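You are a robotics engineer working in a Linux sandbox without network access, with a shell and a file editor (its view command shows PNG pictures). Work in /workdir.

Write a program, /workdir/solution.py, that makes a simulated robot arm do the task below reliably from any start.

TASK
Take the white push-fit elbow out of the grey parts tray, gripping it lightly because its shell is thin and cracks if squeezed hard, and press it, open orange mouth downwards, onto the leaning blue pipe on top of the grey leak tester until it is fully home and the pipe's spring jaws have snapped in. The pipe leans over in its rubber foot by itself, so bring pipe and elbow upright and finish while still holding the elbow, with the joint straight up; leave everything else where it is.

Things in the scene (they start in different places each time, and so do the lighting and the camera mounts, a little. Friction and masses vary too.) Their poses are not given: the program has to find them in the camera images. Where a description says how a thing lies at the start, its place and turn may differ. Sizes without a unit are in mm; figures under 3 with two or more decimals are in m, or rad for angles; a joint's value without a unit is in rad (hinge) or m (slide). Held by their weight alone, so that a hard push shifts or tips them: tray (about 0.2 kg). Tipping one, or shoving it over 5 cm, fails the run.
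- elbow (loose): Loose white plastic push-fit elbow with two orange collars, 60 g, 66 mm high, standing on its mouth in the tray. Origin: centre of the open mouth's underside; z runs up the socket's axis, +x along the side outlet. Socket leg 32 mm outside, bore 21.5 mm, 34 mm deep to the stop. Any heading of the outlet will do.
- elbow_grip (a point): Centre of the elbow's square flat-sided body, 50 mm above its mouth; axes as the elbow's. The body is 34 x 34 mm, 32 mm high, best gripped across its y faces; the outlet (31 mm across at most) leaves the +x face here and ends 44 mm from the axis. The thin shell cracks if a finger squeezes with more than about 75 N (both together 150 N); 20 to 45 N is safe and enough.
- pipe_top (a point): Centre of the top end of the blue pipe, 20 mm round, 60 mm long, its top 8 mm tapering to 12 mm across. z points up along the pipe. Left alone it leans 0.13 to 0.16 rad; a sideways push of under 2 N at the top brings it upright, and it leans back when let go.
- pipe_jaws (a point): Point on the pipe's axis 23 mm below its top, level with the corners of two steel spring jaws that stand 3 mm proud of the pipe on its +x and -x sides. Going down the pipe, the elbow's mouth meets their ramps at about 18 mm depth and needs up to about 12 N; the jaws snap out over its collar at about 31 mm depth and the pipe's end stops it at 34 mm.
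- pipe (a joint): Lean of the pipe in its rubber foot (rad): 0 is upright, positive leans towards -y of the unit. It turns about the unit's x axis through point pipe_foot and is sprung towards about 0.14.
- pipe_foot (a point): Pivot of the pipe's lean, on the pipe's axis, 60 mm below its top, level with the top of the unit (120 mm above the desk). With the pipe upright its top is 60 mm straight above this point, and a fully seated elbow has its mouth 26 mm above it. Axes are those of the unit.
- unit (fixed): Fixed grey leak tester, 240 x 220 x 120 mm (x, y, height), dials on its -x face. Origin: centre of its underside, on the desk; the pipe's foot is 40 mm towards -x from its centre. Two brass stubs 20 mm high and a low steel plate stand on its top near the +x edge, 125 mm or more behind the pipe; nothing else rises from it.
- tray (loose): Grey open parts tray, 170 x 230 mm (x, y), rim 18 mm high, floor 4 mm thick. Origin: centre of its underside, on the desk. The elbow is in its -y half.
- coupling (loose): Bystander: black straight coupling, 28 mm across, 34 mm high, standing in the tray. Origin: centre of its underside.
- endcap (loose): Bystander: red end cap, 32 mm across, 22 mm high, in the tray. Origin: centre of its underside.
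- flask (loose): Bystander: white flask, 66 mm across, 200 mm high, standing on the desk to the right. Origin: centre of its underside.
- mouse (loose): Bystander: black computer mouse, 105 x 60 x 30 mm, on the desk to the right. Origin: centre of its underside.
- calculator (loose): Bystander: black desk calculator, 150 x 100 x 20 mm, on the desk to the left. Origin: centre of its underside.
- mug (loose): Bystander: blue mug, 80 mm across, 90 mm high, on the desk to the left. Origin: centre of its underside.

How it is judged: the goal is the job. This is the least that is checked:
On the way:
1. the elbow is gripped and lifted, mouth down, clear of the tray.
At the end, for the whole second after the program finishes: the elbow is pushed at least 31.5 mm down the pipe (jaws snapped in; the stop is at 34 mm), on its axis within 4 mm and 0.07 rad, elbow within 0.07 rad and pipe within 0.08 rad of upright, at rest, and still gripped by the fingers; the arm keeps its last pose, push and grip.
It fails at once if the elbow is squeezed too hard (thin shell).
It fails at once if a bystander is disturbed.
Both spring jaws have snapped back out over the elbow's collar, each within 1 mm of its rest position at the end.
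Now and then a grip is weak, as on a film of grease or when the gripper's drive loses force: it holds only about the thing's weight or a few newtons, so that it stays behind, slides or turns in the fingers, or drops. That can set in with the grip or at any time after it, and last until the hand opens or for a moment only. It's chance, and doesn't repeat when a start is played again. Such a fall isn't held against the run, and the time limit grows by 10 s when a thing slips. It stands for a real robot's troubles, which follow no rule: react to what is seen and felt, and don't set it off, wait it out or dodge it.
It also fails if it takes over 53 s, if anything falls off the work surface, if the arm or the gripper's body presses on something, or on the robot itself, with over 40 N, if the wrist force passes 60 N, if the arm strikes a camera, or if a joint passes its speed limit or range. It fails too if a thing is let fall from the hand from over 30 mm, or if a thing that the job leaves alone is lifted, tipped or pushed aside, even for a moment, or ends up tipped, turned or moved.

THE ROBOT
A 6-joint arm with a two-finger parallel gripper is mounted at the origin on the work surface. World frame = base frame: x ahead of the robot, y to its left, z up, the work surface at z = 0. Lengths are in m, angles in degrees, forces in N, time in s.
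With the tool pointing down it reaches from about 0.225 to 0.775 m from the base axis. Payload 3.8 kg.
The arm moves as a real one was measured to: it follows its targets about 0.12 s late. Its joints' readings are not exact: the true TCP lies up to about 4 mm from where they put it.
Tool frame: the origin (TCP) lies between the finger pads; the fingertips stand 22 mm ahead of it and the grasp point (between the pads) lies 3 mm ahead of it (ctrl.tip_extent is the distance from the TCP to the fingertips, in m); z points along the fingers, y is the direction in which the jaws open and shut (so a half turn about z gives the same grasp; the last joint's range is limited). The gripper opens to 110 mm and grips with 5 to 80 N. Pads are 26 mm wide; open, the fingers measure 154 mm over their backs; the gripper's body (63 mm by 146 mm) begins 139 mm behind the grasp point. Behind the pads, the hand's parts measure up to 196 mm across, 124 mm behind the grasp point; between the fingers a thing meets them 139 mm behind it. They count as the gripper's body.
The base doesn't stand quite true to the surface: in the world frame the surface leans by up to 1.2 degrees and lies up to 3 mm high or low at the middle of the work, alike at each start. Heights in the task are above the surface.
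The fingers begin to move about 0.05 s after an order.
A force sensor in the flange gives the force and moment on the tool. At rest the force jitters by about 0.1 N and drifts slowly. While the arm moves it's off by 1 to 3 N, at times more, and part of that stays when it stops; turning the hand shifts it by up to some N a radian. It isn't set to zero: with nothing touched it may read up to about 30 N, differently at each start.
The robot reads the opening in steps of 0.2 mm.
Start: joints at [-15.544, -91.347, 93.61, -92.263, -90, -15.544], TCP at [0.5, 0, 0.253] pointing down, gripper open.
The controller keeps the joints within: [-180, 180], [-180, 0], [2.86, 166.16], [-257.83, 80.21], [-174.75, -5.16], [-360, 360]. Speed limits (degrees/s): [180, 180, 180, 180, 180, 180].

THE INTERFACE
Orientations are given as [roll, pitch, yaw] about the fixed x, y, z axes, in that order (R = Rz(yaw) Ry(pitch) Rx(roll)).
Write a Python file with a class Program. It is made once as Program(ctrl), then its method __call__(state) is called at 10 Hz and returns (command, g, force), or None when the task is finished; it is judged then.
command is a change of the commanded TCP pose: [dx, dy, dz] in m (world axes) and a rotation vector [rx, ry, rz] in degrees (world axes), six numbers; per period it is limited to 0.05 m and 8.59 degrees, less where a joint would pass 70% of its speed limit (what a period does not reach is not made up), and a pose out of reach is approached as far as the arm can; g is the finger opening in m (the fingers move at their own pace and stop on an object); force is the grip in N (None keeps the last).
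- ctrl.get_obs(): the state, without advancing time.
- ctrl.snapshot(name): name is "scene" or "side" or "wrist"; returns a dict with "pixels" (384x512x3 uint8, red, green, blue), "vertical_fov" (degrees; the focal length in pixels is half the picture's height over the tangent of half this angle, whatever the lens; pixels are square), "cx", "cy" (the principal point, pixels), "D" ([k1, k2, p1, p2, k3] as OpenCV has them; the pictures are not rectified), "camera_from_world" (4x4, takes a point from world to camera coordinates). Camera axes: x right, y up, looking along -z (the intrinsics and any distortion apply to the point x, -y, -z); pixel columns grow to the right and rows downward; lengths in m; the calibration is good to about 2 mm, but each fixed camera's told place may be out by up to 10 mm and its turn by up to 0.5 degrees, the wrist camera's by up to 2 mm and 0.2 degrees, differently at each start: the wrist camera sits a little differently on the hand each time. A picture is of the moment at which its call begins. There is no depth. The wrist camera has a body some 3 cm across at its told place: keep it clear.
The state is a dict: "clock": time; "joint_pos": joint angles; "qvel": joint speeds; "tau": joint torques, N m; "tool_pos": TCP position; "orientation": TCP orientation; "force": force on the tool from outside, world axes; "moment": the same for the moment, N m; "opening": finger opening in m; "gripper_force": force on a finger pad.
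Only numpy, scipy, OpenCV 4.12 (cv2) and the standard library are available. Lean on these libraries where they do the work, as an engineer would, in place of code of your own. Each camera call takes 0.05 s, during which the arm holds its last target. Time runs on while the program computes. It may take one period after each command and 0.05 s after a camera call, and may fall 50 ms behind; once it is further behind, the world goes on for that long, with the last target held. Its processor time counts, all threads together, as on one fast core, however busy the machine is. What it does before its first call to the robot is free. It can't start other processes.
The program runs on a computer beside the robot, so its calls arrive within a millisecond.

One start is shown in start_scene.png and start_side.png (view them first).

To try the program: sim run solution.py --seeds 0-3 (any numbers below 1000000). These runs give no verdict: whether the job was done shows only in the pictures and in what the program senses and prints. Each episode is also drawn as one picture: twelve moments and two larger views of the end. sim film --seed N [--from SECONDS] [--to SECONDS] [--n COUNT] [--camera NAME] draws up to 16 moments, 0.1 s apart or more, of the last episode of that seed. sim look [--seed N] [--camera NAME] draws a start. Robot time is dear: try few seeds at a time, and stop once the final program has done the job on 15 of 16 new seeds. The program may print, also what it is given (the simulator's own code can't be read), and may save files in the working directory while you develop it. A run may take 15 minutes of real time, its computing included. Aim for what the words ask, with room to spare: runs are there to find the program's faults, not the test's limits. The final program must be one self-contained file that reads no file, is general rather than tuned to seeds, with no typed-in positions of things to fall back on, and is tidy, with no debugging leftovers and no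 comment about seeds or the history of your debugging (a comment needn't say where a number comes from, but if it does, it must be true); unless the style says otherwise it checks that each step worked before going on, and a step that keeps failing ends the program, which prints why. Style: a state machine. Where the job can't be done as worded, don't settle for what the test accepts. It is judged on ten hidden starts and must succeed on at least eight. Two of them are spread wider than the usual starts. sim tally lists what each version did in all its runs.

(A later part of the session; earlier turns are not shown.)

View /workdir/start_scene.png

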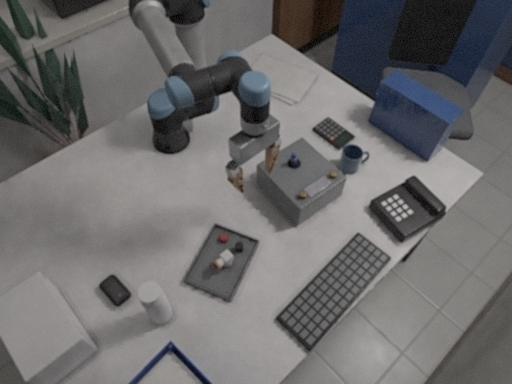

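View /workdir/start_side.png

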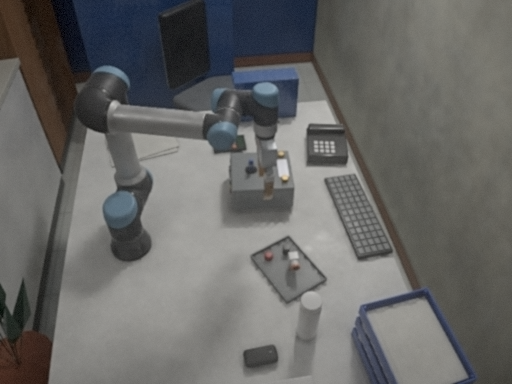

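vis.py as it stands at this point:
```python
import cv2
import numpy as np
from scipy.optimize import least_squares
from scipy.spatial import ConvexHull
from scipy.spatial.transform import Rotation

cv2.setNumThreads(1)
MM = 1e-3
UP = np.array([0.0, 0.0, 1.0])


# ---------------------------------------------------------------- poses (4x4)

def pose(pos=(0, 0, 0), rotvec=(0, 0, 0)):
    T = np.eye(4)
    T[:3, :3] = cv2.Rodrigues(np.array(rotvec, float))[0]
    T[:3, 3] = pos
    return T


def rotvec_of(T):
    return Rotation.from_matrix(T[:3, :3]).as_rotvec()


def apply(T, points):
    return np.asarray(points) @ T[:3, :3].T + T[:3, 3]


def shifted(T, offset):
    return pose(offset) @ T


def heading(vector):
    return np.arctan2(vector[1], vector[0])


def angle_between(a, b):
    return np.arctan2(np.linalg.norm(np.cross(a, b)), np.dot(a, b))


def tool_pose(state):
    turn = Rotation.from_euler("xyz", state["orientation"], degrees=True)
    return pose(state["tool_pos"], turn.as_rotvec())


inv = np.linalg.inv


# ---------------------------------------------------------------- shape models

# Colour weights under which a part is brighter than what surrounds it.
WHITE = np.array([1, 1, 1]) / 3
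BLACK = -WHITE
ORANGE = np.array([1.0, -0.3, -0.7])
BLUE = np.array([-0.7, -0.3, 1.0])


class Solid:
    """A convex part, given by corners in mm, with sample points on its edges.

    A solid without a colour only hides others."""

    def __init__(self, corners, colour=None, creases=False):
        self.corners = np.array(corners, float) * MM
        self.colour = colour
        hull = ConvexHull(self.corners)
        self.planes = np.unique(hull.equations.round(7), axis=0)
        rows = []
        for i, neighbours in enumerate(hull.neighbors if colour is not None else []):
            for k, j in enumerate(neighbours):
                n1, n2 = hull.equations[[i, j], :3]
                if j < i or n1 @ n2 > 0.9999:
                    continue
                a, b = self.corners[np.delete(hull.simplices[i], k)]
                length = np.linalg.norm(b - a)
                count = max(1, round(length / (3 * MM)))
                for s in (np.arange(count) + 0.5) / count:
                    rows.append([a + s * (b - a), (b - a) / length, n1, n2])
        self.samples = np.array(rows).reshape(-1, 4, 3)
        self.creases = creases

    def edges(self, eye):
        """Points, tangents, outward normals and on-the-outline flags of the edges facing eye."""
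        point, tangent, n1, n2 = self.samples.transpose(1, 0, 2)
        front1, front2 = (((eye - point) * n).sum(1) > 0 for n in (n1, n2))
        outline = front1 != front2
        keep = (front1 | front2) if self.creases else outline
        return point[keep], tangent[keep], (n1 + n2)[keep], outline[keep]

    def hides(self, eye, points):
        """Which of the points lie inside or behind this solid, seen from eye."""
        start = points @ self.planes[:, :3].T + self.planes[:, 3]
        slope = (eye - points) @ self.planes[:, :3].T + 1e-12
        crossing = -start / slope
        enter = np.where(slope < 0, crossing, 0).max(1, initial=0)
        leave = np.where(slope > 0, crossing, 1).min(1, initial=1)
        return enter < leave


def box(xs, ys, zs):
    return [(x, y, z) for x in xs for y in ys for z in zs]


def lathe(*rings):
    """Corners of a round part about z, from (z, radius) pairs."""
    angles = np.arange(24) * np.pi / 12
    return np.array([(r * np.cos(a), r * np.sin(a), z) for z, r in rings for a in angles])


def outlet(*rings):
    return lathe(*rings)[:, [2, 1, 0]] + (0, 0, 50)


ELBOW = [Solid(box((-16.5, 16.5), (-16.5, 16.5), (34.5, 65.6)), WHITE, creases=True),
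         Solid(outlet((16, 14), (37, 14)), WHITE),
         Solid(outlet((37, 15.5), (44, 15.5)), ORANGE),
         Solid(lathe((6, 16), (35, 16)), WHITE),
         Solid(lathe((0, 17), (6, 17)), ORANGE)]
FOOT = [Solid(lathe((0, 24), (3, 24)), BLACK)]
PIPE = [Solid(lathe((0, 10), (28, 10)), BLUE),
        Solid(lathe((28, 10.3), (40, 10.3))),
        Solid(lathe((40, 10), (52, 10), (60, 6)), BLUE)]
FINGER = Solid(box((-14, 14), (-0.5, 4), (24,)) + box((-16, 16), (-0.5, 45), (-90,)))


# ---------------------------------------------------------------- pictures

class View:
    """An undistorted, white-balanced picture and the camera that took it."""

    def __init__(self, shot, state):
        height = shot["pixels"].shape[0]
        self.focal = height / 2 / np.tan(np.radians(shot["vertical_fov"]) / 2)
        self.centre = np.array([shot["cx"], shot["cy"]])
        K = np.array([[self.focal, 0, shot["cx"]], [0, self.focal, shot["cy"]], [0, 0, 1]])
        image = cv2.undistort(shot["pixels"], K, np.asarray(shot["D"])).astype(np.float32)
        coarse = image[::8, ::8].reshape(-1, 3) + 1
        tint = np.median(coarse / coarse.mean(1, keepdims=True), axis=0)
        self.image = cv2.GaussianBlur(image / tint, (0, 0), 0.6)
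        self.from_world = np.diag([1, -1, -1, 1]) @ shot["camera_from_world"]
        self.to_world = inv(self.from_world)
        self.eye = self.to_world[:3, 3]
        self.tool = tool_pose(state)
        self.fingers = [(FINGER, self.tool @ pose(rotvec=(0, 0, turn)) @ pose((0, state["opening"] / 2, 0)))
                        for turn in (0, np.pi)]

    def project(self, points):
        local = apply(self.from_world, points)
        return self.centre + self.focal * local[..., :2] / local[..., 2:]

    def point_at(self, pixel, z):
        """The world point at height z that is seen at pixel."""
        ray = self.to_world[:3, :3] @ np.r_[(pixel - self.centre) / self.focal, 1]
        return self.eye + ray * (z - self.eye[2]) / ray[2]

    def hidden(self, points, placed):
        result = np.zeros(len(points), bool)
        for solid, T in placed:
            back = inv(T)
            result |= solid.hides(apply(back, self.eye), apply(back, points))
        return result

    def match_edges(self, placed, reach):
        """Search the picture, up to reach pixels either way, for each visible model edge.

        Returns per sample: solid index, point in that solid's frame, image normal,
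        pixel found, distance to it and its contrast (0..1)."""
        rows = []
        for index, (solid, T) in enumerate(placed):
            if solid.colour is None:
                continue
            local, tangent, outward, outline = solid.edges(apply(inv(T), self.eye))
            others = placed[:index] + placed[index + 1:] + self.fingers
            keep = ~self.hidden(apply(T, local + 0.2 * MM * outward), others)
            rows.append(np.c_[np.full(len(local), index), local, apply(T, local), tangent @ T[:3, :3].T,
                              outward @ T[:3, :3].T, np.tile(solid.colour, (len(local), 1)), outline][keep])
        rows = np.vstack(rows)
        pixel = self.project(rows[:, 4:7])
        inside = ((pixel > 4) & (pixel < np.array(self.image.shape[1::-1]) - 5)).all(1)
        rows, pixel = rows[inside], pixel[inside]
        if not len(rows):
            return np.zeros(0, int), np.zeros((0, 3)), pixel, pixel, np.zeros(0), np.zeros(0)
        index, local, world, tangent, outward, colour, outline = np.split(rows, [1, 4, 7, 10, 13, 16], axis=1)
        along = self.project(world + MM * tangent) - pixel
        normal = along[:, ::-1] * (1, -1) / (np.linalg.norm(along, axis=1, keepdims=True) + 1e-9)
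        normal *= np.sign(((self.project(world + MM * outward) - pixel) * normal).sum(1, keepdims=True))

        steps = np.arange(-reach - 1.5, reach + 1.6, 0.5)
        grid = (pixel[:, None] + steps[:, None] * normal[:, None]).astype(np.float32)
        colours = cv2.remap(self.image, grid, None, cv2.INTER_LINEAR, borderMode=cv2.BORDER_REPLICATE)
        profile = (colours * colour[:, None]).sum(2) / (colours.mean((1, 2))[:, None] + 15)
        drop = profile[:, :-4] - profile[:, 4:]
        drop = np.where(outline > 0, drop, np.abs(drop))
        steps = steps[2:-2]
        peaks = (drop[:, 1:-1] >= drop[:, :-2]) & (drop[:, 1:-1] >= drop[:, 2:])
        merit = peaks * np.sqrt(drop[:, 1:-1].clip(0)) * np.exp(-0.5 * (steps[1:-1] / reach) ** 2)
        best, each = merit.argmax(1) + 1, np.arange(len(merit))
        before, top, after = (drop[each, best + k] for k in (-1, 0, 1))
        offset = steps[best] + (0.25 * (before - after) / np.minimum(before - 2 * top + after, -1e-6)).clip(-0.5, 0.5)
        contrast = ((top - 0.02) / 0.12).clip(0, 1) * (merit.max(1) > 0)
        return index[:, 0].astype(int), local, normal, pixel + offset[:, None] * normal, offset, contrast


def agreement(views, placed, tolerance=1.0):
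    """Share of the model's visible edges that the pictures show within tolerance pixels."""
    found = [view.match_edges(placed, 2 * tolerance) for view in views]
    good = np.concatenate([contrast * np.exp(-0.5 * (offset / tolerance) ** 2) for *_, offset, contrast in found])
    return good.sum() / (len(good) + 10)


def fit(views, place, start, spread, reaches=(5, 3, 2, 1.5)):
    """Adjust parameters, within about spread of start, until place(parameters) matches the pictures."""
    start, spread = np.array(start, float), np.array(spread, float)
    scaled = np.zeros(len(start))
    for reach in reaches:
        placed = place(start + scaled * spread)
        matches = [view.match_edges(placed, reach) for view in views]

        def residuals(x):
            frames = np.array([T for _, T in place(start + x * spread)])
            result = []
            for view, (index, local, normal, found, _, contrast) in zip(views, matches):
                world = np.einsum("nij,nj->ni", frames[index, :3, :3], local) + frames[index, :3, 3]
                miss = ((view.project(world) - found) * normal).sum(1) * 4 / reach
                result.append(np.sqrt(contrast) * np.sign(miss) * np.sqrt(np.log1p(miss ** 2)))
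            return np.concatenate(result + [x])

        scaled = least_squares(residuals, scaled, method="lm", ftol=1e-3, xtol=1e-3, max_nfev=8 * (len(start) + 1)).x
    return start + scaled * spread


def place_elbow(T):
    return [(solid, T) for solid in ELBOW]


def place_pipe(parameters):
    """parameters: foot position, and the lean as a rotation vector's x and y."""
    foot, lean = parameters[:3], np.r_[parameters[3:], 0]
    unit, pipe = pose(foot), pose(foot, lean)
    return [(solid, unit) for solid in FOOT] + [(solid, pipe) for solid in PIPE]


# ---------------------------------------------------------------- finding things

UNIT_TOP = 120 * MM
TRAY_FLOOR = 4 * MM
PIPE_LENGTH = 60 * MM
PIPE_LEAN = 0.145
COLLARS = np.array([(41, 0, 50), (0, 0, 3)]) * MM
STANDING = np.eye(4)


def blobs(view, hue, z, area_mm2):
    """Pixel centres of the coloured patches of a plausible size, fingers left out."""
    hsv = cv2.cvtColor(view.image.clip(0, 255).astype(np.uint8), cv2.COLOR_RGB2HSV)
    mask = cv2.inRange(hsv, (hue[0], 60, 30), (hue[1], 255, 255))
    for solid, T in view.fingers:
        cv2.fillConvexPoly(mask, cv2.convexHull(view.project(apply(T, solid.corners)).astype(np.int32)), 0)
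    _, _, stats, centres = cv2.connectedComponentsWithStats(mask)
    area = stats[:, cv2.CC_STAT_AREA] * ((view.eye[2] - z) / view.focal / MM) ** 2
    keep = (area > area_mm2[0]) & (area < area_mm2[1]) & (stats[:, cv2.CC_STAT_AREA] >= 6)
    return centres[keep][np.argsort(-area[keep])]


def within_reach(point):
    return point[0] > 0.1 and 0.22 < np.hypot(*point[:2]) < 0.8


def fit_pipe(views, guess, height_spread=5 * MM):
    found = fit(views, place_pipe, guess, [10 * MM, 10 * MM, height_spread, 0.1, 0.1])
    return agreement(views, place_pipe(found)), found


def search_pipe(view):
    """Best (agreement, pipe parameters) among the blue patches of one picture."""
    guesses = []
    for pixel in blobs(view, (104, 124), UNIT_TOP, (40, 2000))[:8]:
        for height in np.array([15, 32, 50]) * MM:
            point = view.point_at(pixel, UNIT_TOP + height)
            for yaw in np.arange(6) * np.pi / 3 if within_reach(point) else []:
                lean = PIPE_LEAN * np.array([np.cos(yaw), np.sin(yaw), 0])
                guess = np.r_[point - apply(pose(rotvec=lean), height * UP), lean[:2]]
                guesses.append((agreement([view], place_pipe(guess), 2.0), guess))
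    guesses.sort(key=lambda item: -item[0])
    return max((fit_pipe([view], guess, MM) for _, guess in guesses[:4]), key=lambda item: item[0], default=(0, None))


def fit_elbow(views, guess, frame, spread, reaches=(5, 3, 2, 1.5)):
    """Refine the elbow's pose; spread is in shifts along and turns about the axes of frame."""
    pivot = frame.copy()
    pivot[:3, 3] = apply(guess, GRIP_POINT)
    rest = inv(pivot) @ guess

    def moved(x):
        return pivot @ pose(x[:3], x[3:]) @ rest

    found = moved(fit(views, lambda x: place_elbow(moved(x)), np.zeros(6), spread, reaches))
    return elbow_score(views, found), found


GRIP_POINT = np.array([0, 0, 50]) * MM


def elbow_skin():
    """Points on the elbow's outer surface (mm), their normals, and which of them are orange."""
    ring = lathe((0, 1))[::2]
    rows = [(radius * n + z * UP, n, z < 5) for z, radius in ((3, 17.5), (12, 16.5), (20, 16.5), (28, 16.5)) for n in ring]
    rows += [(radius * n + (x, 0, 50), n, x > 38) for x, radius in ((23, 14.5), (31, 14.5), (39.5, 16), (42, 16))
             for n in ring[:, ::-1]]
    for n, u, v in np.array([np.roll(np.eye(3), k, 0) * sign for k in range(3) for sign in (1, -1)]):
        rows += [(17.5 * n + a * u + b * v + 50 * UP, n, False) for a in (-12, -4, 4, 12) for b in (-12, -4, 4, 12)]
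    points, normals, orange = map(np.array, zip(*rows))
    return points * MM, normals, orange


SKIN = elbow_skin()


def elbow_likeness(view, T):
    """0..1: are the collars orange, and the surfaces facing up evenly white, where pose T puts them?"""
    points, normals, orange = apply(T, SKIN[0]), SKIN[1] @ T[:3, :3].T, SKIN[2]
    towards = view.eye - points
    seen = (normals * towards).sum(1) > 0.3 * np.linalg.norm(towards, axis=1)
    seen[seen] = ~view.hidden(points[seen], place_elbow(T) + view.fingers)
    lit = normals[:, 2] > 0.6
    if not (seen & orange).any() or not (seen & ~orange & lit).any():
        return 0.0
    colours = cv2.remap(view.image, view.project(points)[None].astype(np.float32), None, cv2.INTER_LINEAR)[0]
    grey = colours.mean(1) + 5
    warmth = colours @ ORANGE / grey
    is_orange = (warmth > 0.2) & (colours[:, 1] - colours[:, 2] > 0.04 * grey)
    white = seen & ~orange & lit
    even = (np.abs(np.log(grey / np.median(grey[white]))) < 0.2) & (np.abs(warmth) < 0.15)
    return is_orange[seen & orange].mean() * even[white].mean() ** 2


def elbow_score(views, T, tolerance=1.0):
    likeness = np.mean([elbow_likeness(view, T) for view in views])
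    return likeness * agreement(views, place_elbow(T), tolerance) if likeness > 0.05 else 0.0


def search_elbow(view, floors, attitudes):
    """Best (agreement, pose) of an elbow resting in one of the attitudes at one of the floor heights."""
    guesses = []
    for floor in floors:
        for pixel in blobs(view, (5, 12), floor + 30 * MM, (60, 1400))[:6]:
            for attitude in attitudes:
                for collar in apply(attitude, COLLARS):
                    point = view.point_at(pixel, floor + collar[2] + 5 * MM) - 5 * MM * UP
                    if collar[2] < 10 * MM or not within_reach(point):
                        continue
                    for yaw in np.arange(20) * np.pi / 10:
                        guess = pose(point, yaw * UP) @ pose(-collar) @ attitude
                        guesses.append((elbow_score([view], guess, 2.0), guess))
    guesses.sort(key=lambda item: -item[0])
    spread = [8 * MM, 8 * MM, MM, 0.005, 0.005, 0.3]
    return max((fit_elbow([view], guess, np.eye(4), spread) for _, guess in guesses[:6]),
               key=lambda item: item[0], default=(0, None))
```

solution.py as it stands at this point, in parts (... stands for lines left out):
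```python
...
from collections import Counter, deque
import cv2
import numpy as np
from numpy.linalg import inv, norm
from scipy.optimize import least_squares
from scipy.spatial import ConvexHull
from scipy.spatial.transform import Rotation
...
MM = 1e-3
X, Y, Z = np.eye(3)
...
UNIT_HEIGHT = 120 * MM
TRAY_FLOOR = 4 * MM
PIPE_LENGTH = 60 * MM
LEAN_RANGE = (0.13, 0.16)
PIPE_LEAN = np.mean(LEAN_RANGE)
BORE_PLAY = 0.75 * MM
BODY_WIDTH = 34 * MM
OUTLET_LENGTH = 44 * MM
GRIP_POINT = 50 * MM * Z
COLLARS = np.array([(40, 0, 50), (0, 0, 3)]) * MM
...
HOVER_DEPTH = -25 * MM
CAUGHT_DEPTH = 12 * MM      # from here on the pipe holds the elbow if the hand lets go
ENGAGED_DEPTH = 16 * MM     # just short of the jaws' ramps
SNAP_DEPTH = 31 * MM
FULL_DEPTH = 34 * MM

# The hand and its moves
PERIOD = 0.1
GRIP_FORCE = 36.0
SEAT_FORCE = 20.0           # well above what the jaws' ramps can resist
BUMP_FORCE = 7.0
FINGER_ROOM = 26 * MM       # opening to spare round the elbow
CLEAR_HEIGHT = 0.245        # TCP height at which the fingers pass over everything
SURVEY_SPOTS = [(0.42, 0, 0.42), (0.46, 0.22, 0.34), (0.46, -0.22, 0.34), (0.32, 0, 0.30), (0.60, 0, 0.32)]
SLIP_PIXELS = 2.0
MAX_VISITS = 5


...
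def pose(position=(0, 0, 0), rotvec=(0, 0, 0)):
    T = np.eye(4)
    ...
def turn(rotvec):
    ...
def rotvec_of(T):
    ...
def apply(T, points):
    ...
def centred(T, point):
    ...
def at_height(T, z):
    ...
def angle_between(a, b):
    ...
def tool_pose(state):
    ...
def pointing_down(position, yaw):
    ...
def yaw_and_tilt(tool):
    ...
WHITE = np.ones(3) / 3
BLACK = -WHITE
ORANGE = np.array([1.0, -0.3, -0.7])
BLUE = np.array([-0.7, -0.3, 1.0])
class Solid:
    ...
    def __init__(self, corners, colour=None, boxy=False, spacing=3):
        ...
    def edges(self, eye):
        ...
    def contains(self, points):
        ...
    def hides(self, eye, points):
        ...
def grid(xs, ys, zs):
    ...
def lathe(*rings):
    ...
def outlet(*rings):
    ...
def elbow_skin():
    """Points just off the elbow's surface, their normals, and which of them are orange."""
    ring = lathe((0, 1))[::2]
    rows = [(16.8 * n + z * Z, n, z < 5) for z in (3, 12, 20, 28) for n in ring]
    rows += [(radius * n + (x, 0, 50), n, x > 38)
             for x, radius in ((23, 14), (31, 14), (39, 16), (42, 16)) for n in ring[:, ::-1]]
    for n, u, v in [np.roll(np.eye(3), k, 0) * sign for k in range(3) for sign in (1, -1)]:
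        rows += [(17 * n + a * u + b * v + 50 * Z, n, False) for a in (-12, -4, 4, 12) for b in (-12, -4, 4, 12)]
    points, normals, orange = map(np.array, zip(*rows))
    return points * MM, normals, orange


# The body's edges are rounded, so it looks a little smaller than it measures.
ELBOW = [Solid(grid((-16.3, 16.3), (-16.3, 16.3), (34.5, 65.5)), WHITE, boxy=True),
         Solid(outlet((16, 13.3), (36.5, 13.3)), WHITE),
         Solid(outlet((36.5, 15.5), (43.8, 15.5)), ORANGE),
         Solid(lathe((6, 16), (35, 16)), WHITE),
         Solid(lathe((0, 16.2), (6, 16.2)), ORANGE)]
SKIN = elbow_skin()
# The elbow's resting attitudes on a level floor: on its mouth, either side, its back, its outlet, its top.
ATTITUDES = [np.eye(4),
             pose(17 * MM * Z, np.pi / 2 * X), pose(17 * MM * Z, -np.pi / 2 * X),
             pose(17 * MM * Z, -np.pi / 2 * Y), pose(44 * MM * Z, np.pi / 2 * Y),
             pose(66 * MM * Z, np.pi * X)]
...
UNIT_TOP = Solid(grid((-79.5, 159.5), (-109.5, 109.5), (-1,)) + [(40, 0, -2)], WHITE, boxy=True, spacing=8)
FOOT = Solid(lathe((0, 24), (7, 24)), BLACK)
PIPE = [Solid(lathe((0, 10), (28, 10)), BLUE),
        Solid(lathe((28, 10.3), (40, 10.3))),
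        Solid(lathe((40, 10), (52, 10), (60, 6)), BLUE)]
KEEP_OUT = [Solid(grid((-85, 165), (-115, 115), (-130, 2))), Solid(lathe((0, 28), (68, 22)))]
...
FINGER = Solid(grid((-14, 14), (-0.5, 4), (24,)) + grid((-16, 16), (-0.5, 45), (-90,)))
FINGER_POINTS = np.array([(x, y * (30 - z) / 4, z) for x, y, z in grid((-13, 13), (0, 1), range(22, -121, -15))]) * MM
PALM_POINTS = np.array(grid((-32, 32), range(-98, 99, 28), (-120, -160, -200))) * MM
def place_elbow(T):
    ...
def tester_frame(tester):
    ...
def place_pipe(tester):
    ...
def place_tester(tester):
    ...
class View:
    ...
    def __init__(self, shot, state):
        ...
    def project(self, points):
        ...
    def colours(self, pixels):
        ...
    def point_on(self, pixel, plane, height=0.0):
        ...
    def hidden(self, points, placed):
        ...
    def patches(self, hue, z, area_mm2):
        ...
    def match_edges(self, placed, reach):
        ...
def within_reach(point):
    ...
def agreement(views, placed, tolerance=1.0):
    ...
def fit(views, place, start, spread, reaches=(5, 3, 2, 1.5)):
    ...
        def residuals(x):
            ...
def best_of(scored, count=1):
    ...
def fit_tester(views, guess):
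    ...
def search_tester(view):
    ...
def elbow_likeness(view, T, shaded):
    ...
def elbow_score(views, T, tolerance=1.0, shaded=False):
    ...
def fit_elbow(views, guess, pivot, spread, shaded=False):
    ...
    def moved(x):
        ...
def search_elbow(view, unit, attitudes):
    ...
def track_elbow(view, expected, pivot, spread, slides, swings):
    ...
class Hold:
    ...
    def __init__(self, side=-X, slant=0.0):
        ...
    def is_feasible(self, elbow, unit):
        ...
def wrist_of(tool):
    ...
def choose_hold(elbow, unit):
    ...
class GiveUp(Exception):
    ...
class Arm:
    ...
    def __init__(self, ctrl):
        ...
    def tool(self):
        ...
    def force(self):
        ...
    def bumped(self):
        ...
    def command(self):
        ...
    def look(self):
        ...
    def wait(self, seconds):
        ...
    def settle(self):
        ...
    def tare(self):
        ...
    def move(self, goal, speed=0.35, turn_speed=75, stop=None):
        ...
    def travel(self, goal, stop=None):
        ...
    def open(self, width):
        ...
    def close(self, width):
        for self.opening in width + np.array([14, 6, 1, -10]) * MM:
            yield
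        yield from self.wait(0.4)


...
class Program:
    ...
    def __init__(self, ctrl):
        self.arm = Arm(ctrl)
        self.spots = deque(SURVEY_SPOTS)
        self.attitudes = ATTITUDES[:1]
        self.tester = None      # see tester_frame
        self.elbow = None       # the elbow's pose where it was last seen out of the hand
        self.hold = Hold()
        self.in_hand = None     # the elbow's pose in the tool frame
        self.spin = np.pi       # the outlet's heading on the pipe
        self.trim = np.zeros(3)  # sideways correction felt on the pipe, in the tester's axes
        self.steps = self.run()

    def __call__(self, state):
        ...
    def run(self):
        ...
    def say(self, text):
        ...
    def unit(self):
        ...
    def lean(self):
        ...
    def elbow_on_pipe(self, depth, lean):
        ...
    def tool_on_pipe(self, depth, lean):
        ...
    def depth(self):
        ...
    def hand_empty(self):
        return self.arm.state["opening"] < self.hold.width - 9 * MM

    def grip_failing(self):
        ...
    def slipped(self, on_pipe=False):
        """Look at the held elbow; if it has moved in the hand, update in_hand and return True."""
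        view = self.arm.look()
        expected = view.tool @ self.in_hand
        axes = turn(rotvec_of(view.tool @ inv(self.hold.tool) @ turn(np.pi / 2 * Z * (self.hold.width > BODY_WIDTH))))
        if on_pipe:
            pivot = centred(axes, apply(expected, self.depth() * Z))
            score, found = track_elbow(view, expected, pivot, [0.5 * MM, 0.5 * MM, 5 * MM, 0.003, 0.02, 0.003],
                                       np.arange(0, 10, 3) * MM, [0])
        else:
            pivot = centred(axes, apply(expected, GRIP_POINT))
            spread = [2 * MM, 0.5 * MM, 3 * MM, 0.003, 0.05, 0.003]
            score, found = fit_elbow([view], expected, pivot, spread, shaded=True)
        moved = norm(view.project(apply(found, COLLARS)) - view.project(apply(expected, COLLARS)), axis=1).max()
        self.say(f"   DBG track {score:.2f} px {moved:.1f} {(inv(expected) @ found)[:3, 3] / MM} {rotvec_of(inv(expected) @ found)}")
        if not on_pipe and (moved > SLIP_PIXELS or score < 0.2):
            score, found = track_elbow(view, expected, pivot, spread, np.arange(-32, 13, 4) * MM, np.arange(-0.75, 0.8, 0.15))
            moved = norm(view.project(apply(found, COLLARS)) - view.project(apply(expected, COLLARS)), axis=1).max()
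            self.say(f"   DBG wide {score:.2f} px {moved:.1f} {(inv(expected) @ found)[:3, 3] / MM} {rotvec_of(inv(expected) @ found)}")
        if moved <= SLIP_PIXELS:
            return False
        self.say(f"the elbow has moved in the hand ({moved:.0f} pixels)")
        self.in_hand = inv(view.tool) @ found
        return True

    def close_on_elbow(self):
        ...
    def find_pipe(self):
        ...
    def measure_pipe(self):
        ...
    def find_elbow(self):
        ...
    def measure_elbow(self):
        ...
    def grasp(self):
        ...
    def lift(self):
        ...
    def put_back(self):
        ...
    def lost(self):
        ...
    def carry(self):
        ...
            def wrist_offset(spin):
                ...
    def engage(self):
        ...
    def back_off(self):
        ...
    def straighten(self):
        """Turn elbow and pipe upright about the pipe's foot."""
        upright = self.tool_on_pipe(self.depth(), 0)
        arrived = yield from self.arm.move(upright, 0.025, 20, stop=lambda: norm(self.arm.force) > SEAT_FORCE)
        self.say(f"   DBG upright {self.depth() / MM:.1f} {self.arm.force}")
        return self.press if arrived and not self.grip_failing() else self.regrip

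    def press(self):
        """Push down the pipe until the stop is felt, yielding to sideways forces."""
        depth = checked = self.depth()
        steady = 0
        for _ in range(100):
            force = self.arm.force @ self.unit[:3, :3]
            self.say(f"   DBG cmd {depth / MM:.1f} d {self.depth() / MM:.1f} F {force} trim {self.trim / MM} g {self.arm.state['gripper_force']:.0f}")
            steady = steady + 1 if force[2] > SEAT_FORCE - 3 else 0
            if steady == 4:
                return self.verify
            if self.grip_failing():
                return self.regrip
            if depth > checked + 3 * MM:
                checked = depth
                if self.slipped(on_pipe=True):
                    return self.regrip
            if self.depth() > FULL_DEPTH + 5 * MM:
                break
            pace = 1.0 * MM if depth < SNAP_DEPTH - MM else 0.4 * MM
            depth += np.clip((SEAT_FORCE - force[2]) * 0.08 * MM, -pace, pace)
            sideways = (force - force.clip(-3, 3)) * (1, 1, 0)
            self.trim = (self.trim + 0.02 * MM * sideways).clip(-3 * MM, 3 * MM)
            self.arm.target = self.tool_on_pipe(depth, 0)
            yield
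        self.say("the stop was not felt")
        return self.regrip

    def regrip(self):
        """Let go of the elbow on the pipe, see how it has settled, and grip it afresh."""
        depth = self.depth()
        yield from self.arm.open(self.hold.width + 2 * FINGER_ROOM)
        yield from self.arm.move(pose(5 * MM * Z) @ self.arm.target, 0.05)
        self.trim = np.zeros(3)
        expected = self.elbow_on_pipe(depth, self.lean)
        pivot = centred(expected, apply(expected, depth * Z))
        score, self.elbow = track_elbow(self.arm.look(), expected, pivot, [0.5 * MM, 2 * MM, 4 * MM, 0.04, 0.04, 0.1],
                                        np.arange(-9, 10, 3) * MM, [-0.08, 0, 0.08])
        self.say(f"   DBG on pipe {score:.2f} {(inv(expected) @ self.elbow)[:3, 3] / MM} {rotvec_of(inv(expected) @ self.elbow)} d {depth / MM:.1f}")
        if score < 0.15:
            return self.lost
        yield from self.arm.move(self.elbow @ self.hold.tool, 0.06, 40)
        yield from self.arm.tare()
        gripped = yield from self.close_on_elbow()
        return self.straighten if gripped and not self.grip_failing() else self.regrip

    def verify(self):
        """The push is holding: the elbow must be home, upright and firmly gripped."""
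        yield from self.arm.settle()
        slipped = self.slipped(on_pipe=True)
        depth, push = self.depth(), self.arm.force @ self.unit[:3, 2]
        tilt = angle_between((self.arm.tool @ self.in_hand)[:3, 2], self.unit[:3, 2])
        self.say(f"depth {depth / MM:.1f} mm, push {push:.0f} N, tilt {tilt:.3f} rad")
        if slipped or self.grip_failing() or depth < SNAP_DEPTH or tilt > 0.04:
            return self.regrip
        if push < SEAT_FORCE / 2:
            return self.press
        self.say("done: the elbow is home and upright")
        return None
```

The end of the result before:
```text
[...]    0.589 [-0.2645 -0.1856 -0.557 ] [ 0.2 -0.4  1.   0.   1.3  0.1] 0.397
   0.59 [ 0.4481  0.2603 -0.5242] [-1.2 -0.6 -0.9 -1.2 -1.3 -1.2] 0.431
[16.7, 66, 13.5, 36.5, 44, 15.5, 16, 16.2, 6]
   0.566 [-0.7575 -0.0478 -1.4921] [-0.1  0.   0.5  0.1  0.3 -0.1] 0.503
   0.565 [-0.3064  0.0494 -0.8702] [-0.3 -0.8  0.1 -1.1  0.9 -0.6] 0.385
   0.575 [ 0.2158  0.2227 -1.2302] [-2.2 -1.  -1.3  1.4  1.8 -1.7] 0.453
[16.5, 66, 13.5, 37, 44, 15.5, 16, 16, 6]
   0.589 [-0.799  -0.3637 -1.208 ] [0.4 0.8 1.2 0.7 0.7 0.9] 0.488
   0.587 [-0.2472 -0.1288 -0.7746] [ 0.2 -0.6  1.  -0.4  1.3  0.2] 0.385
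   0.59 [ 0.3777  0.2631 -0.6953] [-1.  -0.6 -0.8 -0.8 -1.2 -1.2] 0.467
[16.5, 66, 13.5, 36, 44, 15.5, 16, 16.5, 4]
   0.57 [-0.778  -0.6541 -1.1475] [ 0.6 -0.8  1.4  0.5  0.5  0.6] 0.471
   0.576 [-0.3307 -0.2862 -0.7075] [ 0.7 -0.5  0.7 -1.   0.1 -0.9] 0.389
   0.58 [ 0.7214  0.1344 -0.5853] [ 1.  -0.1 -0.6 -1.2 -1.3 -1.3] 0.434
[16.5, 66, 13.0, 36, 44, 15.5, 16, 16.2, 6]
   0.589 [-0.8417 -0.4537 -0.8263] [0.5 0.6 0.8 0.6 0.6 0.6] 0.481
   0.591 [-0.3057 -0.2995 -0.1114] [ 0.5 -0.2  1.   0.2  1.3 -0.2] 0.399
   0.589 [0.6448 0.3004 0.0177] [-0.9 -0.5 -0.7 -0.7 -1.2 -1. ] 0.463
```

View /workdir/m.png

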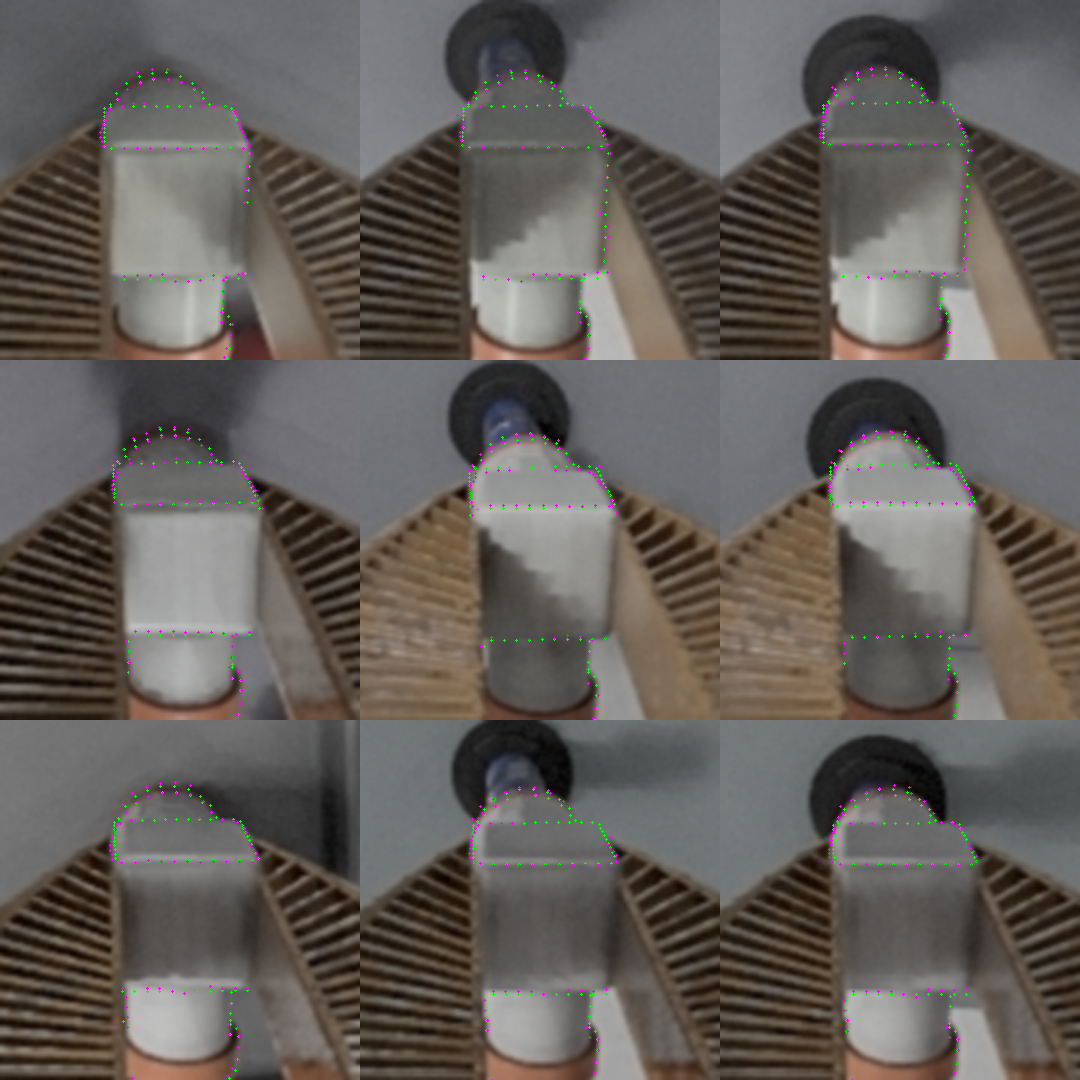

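```bash
cd /workdir; python3 - <<'E'
s=open('solution.py').read()
s=s.replace("grid((-16.3, 16.3), (-16.3, 16.3), (34.5, 65.5))","grid((-16.5, 16.5), (-16.5, 16.5), (34.5, 66))").replace("(43.8, 15.5)","(44, 15.5)")
s=s.replace("[14, 6, 1, -10]","[14, 6, 1, -18]").replace("self.hold.width - 9 * MM","self.hold.width - 12 * MM")
a=s.index("    def press(self):"); b=s.index("    def regrip(self):")
s=s[:a]+'''    def push(self, force, pace):
        """One period of pushing down the pipe towards that force, yielding to sideways loads."""
        felt = self.arm.force @ self.unit[:3, :3]
        self.reach += np.clip((force - felt[2]) * GIVE, -pace, pace)
        sideways = felt[:2] - felt[:2].clip(-SIDE_FORCE, SIDE_FORCE)
        self.trim[:2] = (self.trim[:2] + GIVE * sideways).clip(-3 * MM, 3 * MM)
        self.arm.target = self.tool_on_pipe(self.reach, 0)
        self.log.append(f"{self.depth() / MM:.1f}:{felt[2]:.0f}")  # DBG
        yield
        return self.arm.force @ self.unit[:3, 2]

    def press(self):
        """Push down over the jaws until the stop is felt."""
        self.reach = checked = self.depth()
        self.log = []  # DBG
        steady = 0
        for _ in range(80):
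            force = yield from self.push(SEAT_FORCE, MM if self.reach < SNAP_DEPTH - MM else 0.4 * MM)
            steady = steady + 1 if force > SEAT_FORCE - 3 else 0
            if steady == 3:
                self.say("   DBG " + " ".join(self.log))
                return self.verify
            if self.grip_failing():
                self.say("the grip is weak")
                return self.regrip
            if self.reach > checked + 3 * MM:
                checked = self.reach
                if self.slipped(on_pipe=True):
                    self.say("   DBG " + " ".join(self.log))
                    return self.regrip
            if self.depth() > FULL_DEPTH + 5 * MM:
                break
        self.say("the stop was not felt")
        return self.regrip

'''+s[b:]
a=s.index("    def verify(self):")
s=s[:a]+'''    def verify(self):
        """Ease off to a light push; the elbow must then be home, upright and firmly gripped."""
        for _ in range(8):
            yield from self.push(HOLD_FORCE, 0.3 * MM)
        yield from self.arm.settle()
        slipped = self.slipped(on_pipe=True)
        depth, push = self.depth(), self.arm.force @ self.unit[:3, 2]
        tilt = angle_between((self.arm.tool @ self.in_hand)[:3, 2], self.unit[:3, 2])
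        self.say(f"depth {depth / MM:.1f} mm, push {push:.0f} N, tilt {tilt:.3f} rad")
        self.say(f"   DBG {self.arm.force @ self.unit[:3, :3]} trim {self.trim / MM}")
        if slipped or self.grip_failing() or depth < SNAP_DEPTH or tilt > 0.04:
            return self.regrip
        if push < HOLD_FORCE / 2:
            return self.press
        self.say("done: the elbow is home and upright")
        return None
'''
s=s.replace("BUMP_FORCE = 7.0\n","HOLD_FORCE = 10.0\nBUMP_FORCE = 7.0\nSIDE_FORCE = np.array([1.5, 2.5])  # sideways loads left alone: sensor error, and along y the pipe's spring\nGIVE = 0.06 * MM            # move per period and newton of force error\n")
s=s.replace("        self.steps = self.run()","        self.reach = 0.0        # the commanded depth while pushing\n        self.steps = self.run()")
s=s.replace('''        self.say(f"   DBG track {score''','''        if moved > 1.2 or score < 0.3: self.say(f"   DBG track {score''')
open('solution.py','w').write(s)
E
cat solution.py wrap.py > dev.py; sim run dev.py --seeds 4-9
```

```text
seed 4: ran (24.42 s, 0.68 s of it while the program computed)
  peaks (forces smoothed over 0.04 s; joint_speed as a share of its limit): {'wrist_N': 18.9, 'joint_speed': 0.39}
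  printed:
      0.0 s  find_pipe
      1.1 s     DBG pipe 0.74 [ 0.538 -0.198  0.114  0.001 -0.     5.955  0.146]
      1.1 s     DBG elbow 0.73
      1.1 s  measure_pipe
      4.7 s     DBG pipe 0.70 [ 0.538 -0.195  0.119  0.007 -0.001  5.95   0.15 ]
      4.7 s  measure_elbow
      7.3 s     DBG elbow 0.55 [0.595 0.073 0.007] [ 0.003 -0.009  2.289] h 5.9
      9.3 s     DBG elbow 0.55 [0.595 0.073 0.007] [ 0.003 -0.009  2.298] h 6.1
      9.3 s  grasp
     11.5 s     DBG closed 0.53 [0.706 0.516 0.051] [0.004 0.    0.013] 0.0319 35.99947242777253
     11.5 s  lift
     13.5 s  carry
     15.1 s  engage
     15.8 s     DBG track 0.43 px 2.0 [-2.3   -0.132  0.958] [ 0.     0.045 -0.   ]
     17.9 s     DBG engaged 16.0 [ 0.316  0.307 -0.38 ]
     17.9 s  straighten
     19.0 s     DBG upright 16.1 [-0.543 -0.914 -0.494]
     19.0 s  press
     22.1 s     DBG 16.1:-0 16.2:0 17.0:1 17.9:4 18.7:6 19.4:7 20.1:8 20.9:8 22.0:1 22.9:2 23.9:2 24.8:2 26.0:2 26.9:2 27.9:3 29.5:-7 30.2:-0 30.5:0 30.9:0 31.2:1 31.7:1 32.0:1 32.3:5 32.4:9 32.5:12 32.6:15 32.7:18 32.8:20
     22.1 s  verify
     23.1 s  depth 32.5 mm, push 10 N, tilt 0.003 rad
     23.1 s     DBG [ 0.516 -0.52  10.   ] trim [-0.896  0.     0.   ]
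     23.1 s  done: the elbow is home and upright
    data/r_006_9776_1216.pkl
seed 5: ran (25.53 s, 0.68 s of it while the program computed)
  peaks (forces smoothed over 0.04 s; joint_speed as a share of its limit): {'wrist_N': 20.69, 'joint_speed': 0.28}
  printed:
      0.0 s  find_pipe
      1.1 s     DBG pipe 0.59 [ 0.455  0.219  0.114  0.001  0.    -0.171  0.146]
      1.1 s     DBG elbow 0.45
      1.1 s  measure_pipe
      5.0 s     DBG pipe 0.70 [ 0.455  0.213  0.122  0.003 -0.002 -0.171  0.146]
      5.0 s  measure_elbow
      8.0 s     DBG elbow 0.58 [ 0.593 -0.289  0.004] [ 0.001 -0.001  3.131] h 3.7
     10.0 s     DBG elbow 0.58 [ 0.593 -0.288  0.005] [-0.001  0.001 -3.122] h 4.4
     10.0 s  grasp
     12.2 s     DBG closed 0.57 [0.042 0.684 0.   ] [ 0.001 -0.     0.005] 0.0321 35.976534916553646
     12.2 s  lift
     14.2 s  carry
     16.3 s  engage
     17.0 s     DBG track 0.52 px 1.3 [-1.77  -0.435  1.758] [0.    0.014 0.   ]
     19.1 s     DBG engaged 16.0 [-0.186 -0.163  0.223]
     19.1 s  straighten
     20.2 s     DBG upright 16.2 [-0.542 -0.418 -0.468]
     20.2 s  press
     23.2 s     DBG 16.2:-0 16.3:0 17.1:1 18.0:4 18.9:6 19.6:6 20.4:7 21.2:8 22.5:2 23.2:2 24.1:2 25.1:2 26.3:2 27.2:2 28.1:2 29.8:-3 30.3:-0 30.7:-0 31.1:-0 31.5:0 31.9:1 32.2:4 32.3:8 32.4:11 32.6:14 32.7:18 32.8:20
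     23.2 s  verify
     24.2 s  depth 32.5 mm, push 10 N, tilt 0.002 rad
     24.2 s     DBG [ 0.213 -0.994 10.497] trim [-0.876  0.     0.   ]
     24.2 s  done: the elbow is home and upright
    data/r_006_9777_218.pkl
seed 6: ran (30.35 s, 0.7 s of it while the program computed)
  peaks (forces smoothed over 0.04 s; joint_speed as a share of its limit): {'wrist_N': 20.66, 'joint_speed': 0.31}
  printed:
      0.0 s  find_pipe
      1.1 s     DBG pipe 0.73 [ 0.503 -0.216  0.12   0.001 -0.    -0.096  0.147]
      1.1 s     DBG elbow 0.58
      1.1 s  measure_pipe
      4.7 s     DBG pipe 0.70 [ 0.503 -0.215  0.121  0.008 -0.003 -0.099  0.147]
      4.7 s  measure_elbow
      8.7 s     DBG elbow 0.63 [0.504 0.273 0.011] [ 0.008 -0.001 -0.21 ] h 5.8
     10.7 s     DBG elbow 0.63 [0.504 0.272 0.011] [ 0.008 -0.001 -0.193] h 5.8
     10.7 s  grasp
     12.9 s     DBG closed 0.43 [ 0.069  0.743 -0.006] [ 0.002 -0.     0.012] 0.0321 35.98639572970569
     12.9 s  lift
     14.9 s  carry
     18.1 s  engage
     18.9 s     DBG track 0.44 px 1.4 [-1.67  -0.046  0.881] [ 0.     0.019 -0.   ]
     20.9 s     DBG engaged 16.1 [0.168 0.278 0.171]
     20.9 s  regrip
     21.9 s     DBG on pipe 0.23 [-0.187  0.72  -2.446] [-0.015  0.001  0.055] d 16.1
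     23.6 s     DBG closed 0.47 [0.02  0.134 0.026] [-0.003 -0.001  0.004] 0.0321 35.880931684613614
     23.6 s  straighten
     24.9 s     DBG upright 18.4 [ 0.309 -2.787  0.213]
     24.9 s  press
     28.0 s     DBG 18.4:0 18.5:2 18.9:6 19.6:7 20.4:7 21.3:8 21.9:8 23.2:1 23.9:2 25.0:2 25.9:2 26.8:1 28.0:2 28.9:2 30.0:-12 30.7:-3 31.0:-0 31.3:0 31.7:0 32.1:1 32.5:0 32.9:3 33.0:6 33.1:9 33.2:13 33.4:16 33.4:19 33.5:20
     28.0 s  verify
     29.0 s  depth 33.2 mm, push 10 N, tilt 0.003 rad
     29.0 s     DBG [ 0.552 -2.097  9.899] trim [-0.539 -0.418  0.   ]
     29.0 s  done: the elbow is home and upright
    data/r_006_9772_514.pkl
seed 7: ran (48.99 s, 1.24 s of it while the program computed)
  peaks (forces smoothed over 0.04 s; joint_speed as a share of its limit): {'wrist_N': 21.83, 'joint_speed': 0.51}
  printed:
      0.0 s  find_pipe
      1.1 s     DBG pipe 0.72 [ 0.476  0.253  0.121 -0.     0.     6.075  0.147]
      1.1 s     DBG elbow 0.08
      1.1 s  measure_pipe
      5.1 s     DBG pipe 0.72 [0.476 0.251 0.124 0.006 0.001 6.067 0.146]
      5.1 s  find_elbow
      6.5 s     DBG elbow 0.09 [[ 0.212  0.977  0.001  0.414]
     [-0.977  0.212 -0.006  0.515]
     [-0.006  0.     1.     0.009]]
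      8.0 s     DBG elbow 0.10 [[-1.    -0.021  0.001  0.472]
     [ 0.021 -1.    -0.006  0.487]
     [ 0.001 -0.006  1.     0.009]]
      9.9 s     DBG elbow 0.51 [[ 0.381  0.925  0.001  0.673]
     [-0.925  0.381 -0.006 -0.212]
     [-0.006  0.001  1.     0.005]]
      9.9 s  measure_elbow
     13.4 s     DBG elbow 0.56 [ 0.673 -0.212  0.007] [ 0.004  0.004 -1.145] h 6.1
     15.4 s     DBG elbow 0.58 [ 0.672 -0.212  0.007] [ 0.004  0.004 -1.127] h 6.3
     15.4 s  grasp
     17.7 s     DBG closed 0.55 [ 0.103 -0.227 -0.006] [ 0.003 -0.     0.009] 0.0321 35.979651804082096
     17.7 s  lift
     19.7 s  carry
     22.2 s  engage
     23.0 s     DBG track 0.42 px 2.3 [-1.073 -0.089 -1.771] [0.001 0.005 0.   ]
     23.0 s     DBG wide 0.42 px 2.3 [-1.073 -0.089 -1.771] [0.001 0.005 0.   ]
     23.0 s  the elbow has moved in the hand (2 pixels)
     25.5 s     DBG engaged 16.0 [ 0.354 -0.252  1.982]
     25.5 s     DBG track 0.41 px 2.1 [ 0.372 -0.312  3.074] [-0.    -0.017 -0.   ]
     25.5 s  the elbow has moved in the hand (2 pixels)
     25.5 s  regrip
     26.6 s     DBG on pipe 0.47 [-0.236  0.761 -2.276] [-0.043  0.009  0.094] d 12.9
     28.3 s     DBG closed 0.43 [-0.13  -0.867 -0.033] [ 0.002  0.    -0.063] 0.0333 34.51480318870381
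     28.3 s  straighten
     29.7 s     DBG upright 15.1 [ 0.392 -1.133  0.424]
     29.7 s  press
     31.2 s     DBG track 0.54 px 1.4 [-1.038 -0.048 -1.158] [-0.002  0.029  0.   ]
     32.1 s     DBG 15.1:0 15.2:2 15.7:5 16.5:6 17.3:7 18.2:8 19.0:4 20.1:2 21.0:2 22.1:2 23.0:2 23.9:2 25.1:2 25.9:2 27.5:-3 28.3:1 29.1:0 29.6:8 29.8:12 29.9:16 30.0:19 30.0:21
     32.1 s  verify
     33.1 s  depth 29.8 mm, push 10 N, tilt 0.003 rad
     33.1 s     DBG [ 0.884 -0.827 10.012] trim [-0.295  0.     0.   ]
     33.1 s  regrip
     34.2 s     DBG on pipe 0.52 [-1.463 -1.214 -4.306] [-0.046  0.059  0.148] d 29.8
     36.2 s     DBG closed 0.45 [ 0.023 -0.071 -0.01 ] [-0.    -0.     0.012] 0.0336 6.230788305401802
     36.2 s  regrip
     37.3 s     DBG on pipe 0.56 [-1.658 -0.904  1.142] [-0.036  0.061  0.173] d 34.0
     38.8 s     DBG closed 0.47 [-0.135 -0.188 -0.028] [-0.004 -0.     0.006] 0.0338 2.17221949249506
     38.8 s  regrip
     39.8 s     DBG on pipe 0.59 [-1.788 -1.144  0.196] [-0.034  0.065  0.19 ] d 32.8
     41.3 s     DBG closed 0.45 [-0.012 -0.079 -0.03 ] [-0.001 -0.     0.009] 0.0340 1.369952168315649
     41.3 s  regrip
     42.3 s     DBG on pipe 0.59 [-1.92  -1.537  1.544] [-0.037  0.069  0.211] d 32.6
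     43.8 s     DBG closed 0.52 [ 0.041 -0.454  0.014] [ 0.002 -0.     0.009] 0.0321 35.98286852323042
     43.8 s  straighten
     45.7 s     DBG upright 30.8 [ 3.112 -1.344 -1.106]
     45.7 s  press
     46.6 s     DBG 30.8:-1 30.9:0 31.1:1 31.2:5 31.4:8 31.5:11 31.6:15 31.7:18 31.8:20
     46.6 s  verify
     47.6 s  depth 31.5 mm, push 10 N, tilt 0.003 rad
     47.6 s     DBG [ 0.672 -0.55   9.845] trim [-0.041  0.     0.   ]
     47.6 s  done: the elbow is home and upright
    data/r_006_9775_285.pkl
seed 8: ran (25.08 s, 0.63 s of it while the program computed)
  peaks (forces smoothed over 0.04 s; joint_speed as a share of its limit): {'wrist_N': 19.4, 'joint_speed': 0.55}
  printed:
      0.0 s  find_pipe
      1.1 s     DBG pipe 0.70 [ 0.486 -0.189  0.121  0.001  0.     0.231  0.147]
      1.1 s     DBG elbow 0.57
      1.1 s  measure_pipe
      4.7 s     DBG pipe 0.69 [ 0.487 -0.189  0.121  0.005 -0.002  0.23   0.146]
      4.7 s  measure_elbow
      7.6 s     DBG elbow 0.45 [0.548 0.161 0.009] [ 0.001 -0.006  2.237] h 6.4
      9.5 s     DBG elbow 0.53 [0.548 0.161 0.009] [ 0.001 -0.007  2.242] h 6.5
      9.5 s  grasp
     11.8 s     DBG closed 0.50 [ 0.251 -0.367  0.012] [ 0.002 -0.001  0.021] 0.0319 35.999954247818096
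     11.8 s  lift
     12.4 s     DBG track 0.52 px 1.3 [ 1.098 -0.118  0.607] [-0.    -0.026 -0.   ]
     13.8 s     DBG track 0.47 px 1.3 [ 1.033 -0.241  0.842] [-0.    -0.026 -0.001]
     13.8 s  carry
     15.5 s  engage
     18.3 s     DBG engaged 16.1 [ 0.595  0.985 -0.133]
     18.3 s  straighten
     19.5 s     DBG upright 16.1 [ 0.55  -0.431  0.635]
     19.5 s  press
     22.7 s     DBG 16.1:1 16.2:1 17.0:1 18.0:2 18.8:6 19.4:8 20.2:8 20.9:9 21.7:10 22.2:6 23.5:3 24.3:3 25.4:3 26.2:3 27.2:4 28.2:3 29.4:3 30.6:-1 31.0:1 31.3:1 31.7:1 32.1:1 32.4:1 32.8:4 32.9:7 33.0:11 33.2:14 33.3:17 33.4:19 33.5:20
     22.7 s  verify
     23.7 s  depth 33.1 mm, push 10 N, tilt 0.002 rad
     23.7 s     DBG [ 0.44  -0.286  9.631] trim [-0.452  0.     0.   ]
     23.7 s  done: the elbow is home and upright
    data/r_008_12455_27.pkl
seed 9: ran (27.02 s, 0.68 s of it while the program computed)
  peaks (forces smoothed over 0.04 s; joint_speed as a share of its limit): {'wrist_N': 19.23, 'joint_speed': 0.32}
  printed:
      0.0 s  find_pipe
      1.1 s     DBG pipe 0.60 [0.515 0.235 0.125 0.    0.    0.226 0.146]
      1.1 s     DBG elbow 0.54
      1.1 s  measure_pipe
      5.0 s     DBG pipe 0.69 [ 0.515  0.235  0.124  0.006 -0.007  0.223  0.144]
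      5.0 s  measure_elbow
      8.7 s     DBG elbow 0.50 [ 0.62  -0.213  0.007] [ 0.003 -0.009  0.763] h 4.5
     10.7 s     DBG elbow 0.48 [ 0.62  -0.213  0.007] [ 0.003 -0.009  0.773] h 4.7
     10.7 s  grasp
     12.9 s     DBG closed 0.54 [0.614 1.165 0.038] [ 0.003 -0.     0.009] 0.0319 35.99916958190079
     12.9 s  lift
     14.9 s  carry
     17.7 s  engage
     20.4 s     DBG engaged 16.1 [-0.355  0.54   0.061]
     20.4 s  straighten
     21.5 s     DBG upright 16.2 [-0.341 -0.914 -0.202]
     21.5 s  press
     24.7 s     DBG 16.2:-0 16.3:1 17.1:1 18.1:3 18.9:5 19.7:6 20.5:8 21.2:8 22.1:0 23.2:2 24.1:2 25.1:2 26.3:3 27.2:2 28.2:2 29.5:-10 30.5:-1 30.8:0 31.2:1 31.5:1 32.0:1 32.3:1 32.6:4 32.8:7 32.9:11 33.0:14 33.1:17 33.2:19 33.2:20
     24.7 s  verify
     25.7 s  depth 32.9 mm, push 10 N, tilt 0.003 rad
     25.7 s     DBG [ 0.757 -1.074 10.065] trim [-0.927  0.     0.   ]
     25.7 s  done: the elbow is home and upright
    data/r_008_12475_523.pkl
seed 4 drawn, picture: /workdir/pics/film_14_4.png
seed 5 drawn, picture: /workdir/pics/film_14_5.png
seed 6 drawn, picture: /workdir/pics/film_14_6.png
seed 7 drawn, picture: /workdir/pics/film_14_7.png
seed 8 drawn, picture: /workdir/pics/film_14_8.png
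seed 9 drawn, picture: /workdir/pics/film_14_9.png
6 run
```

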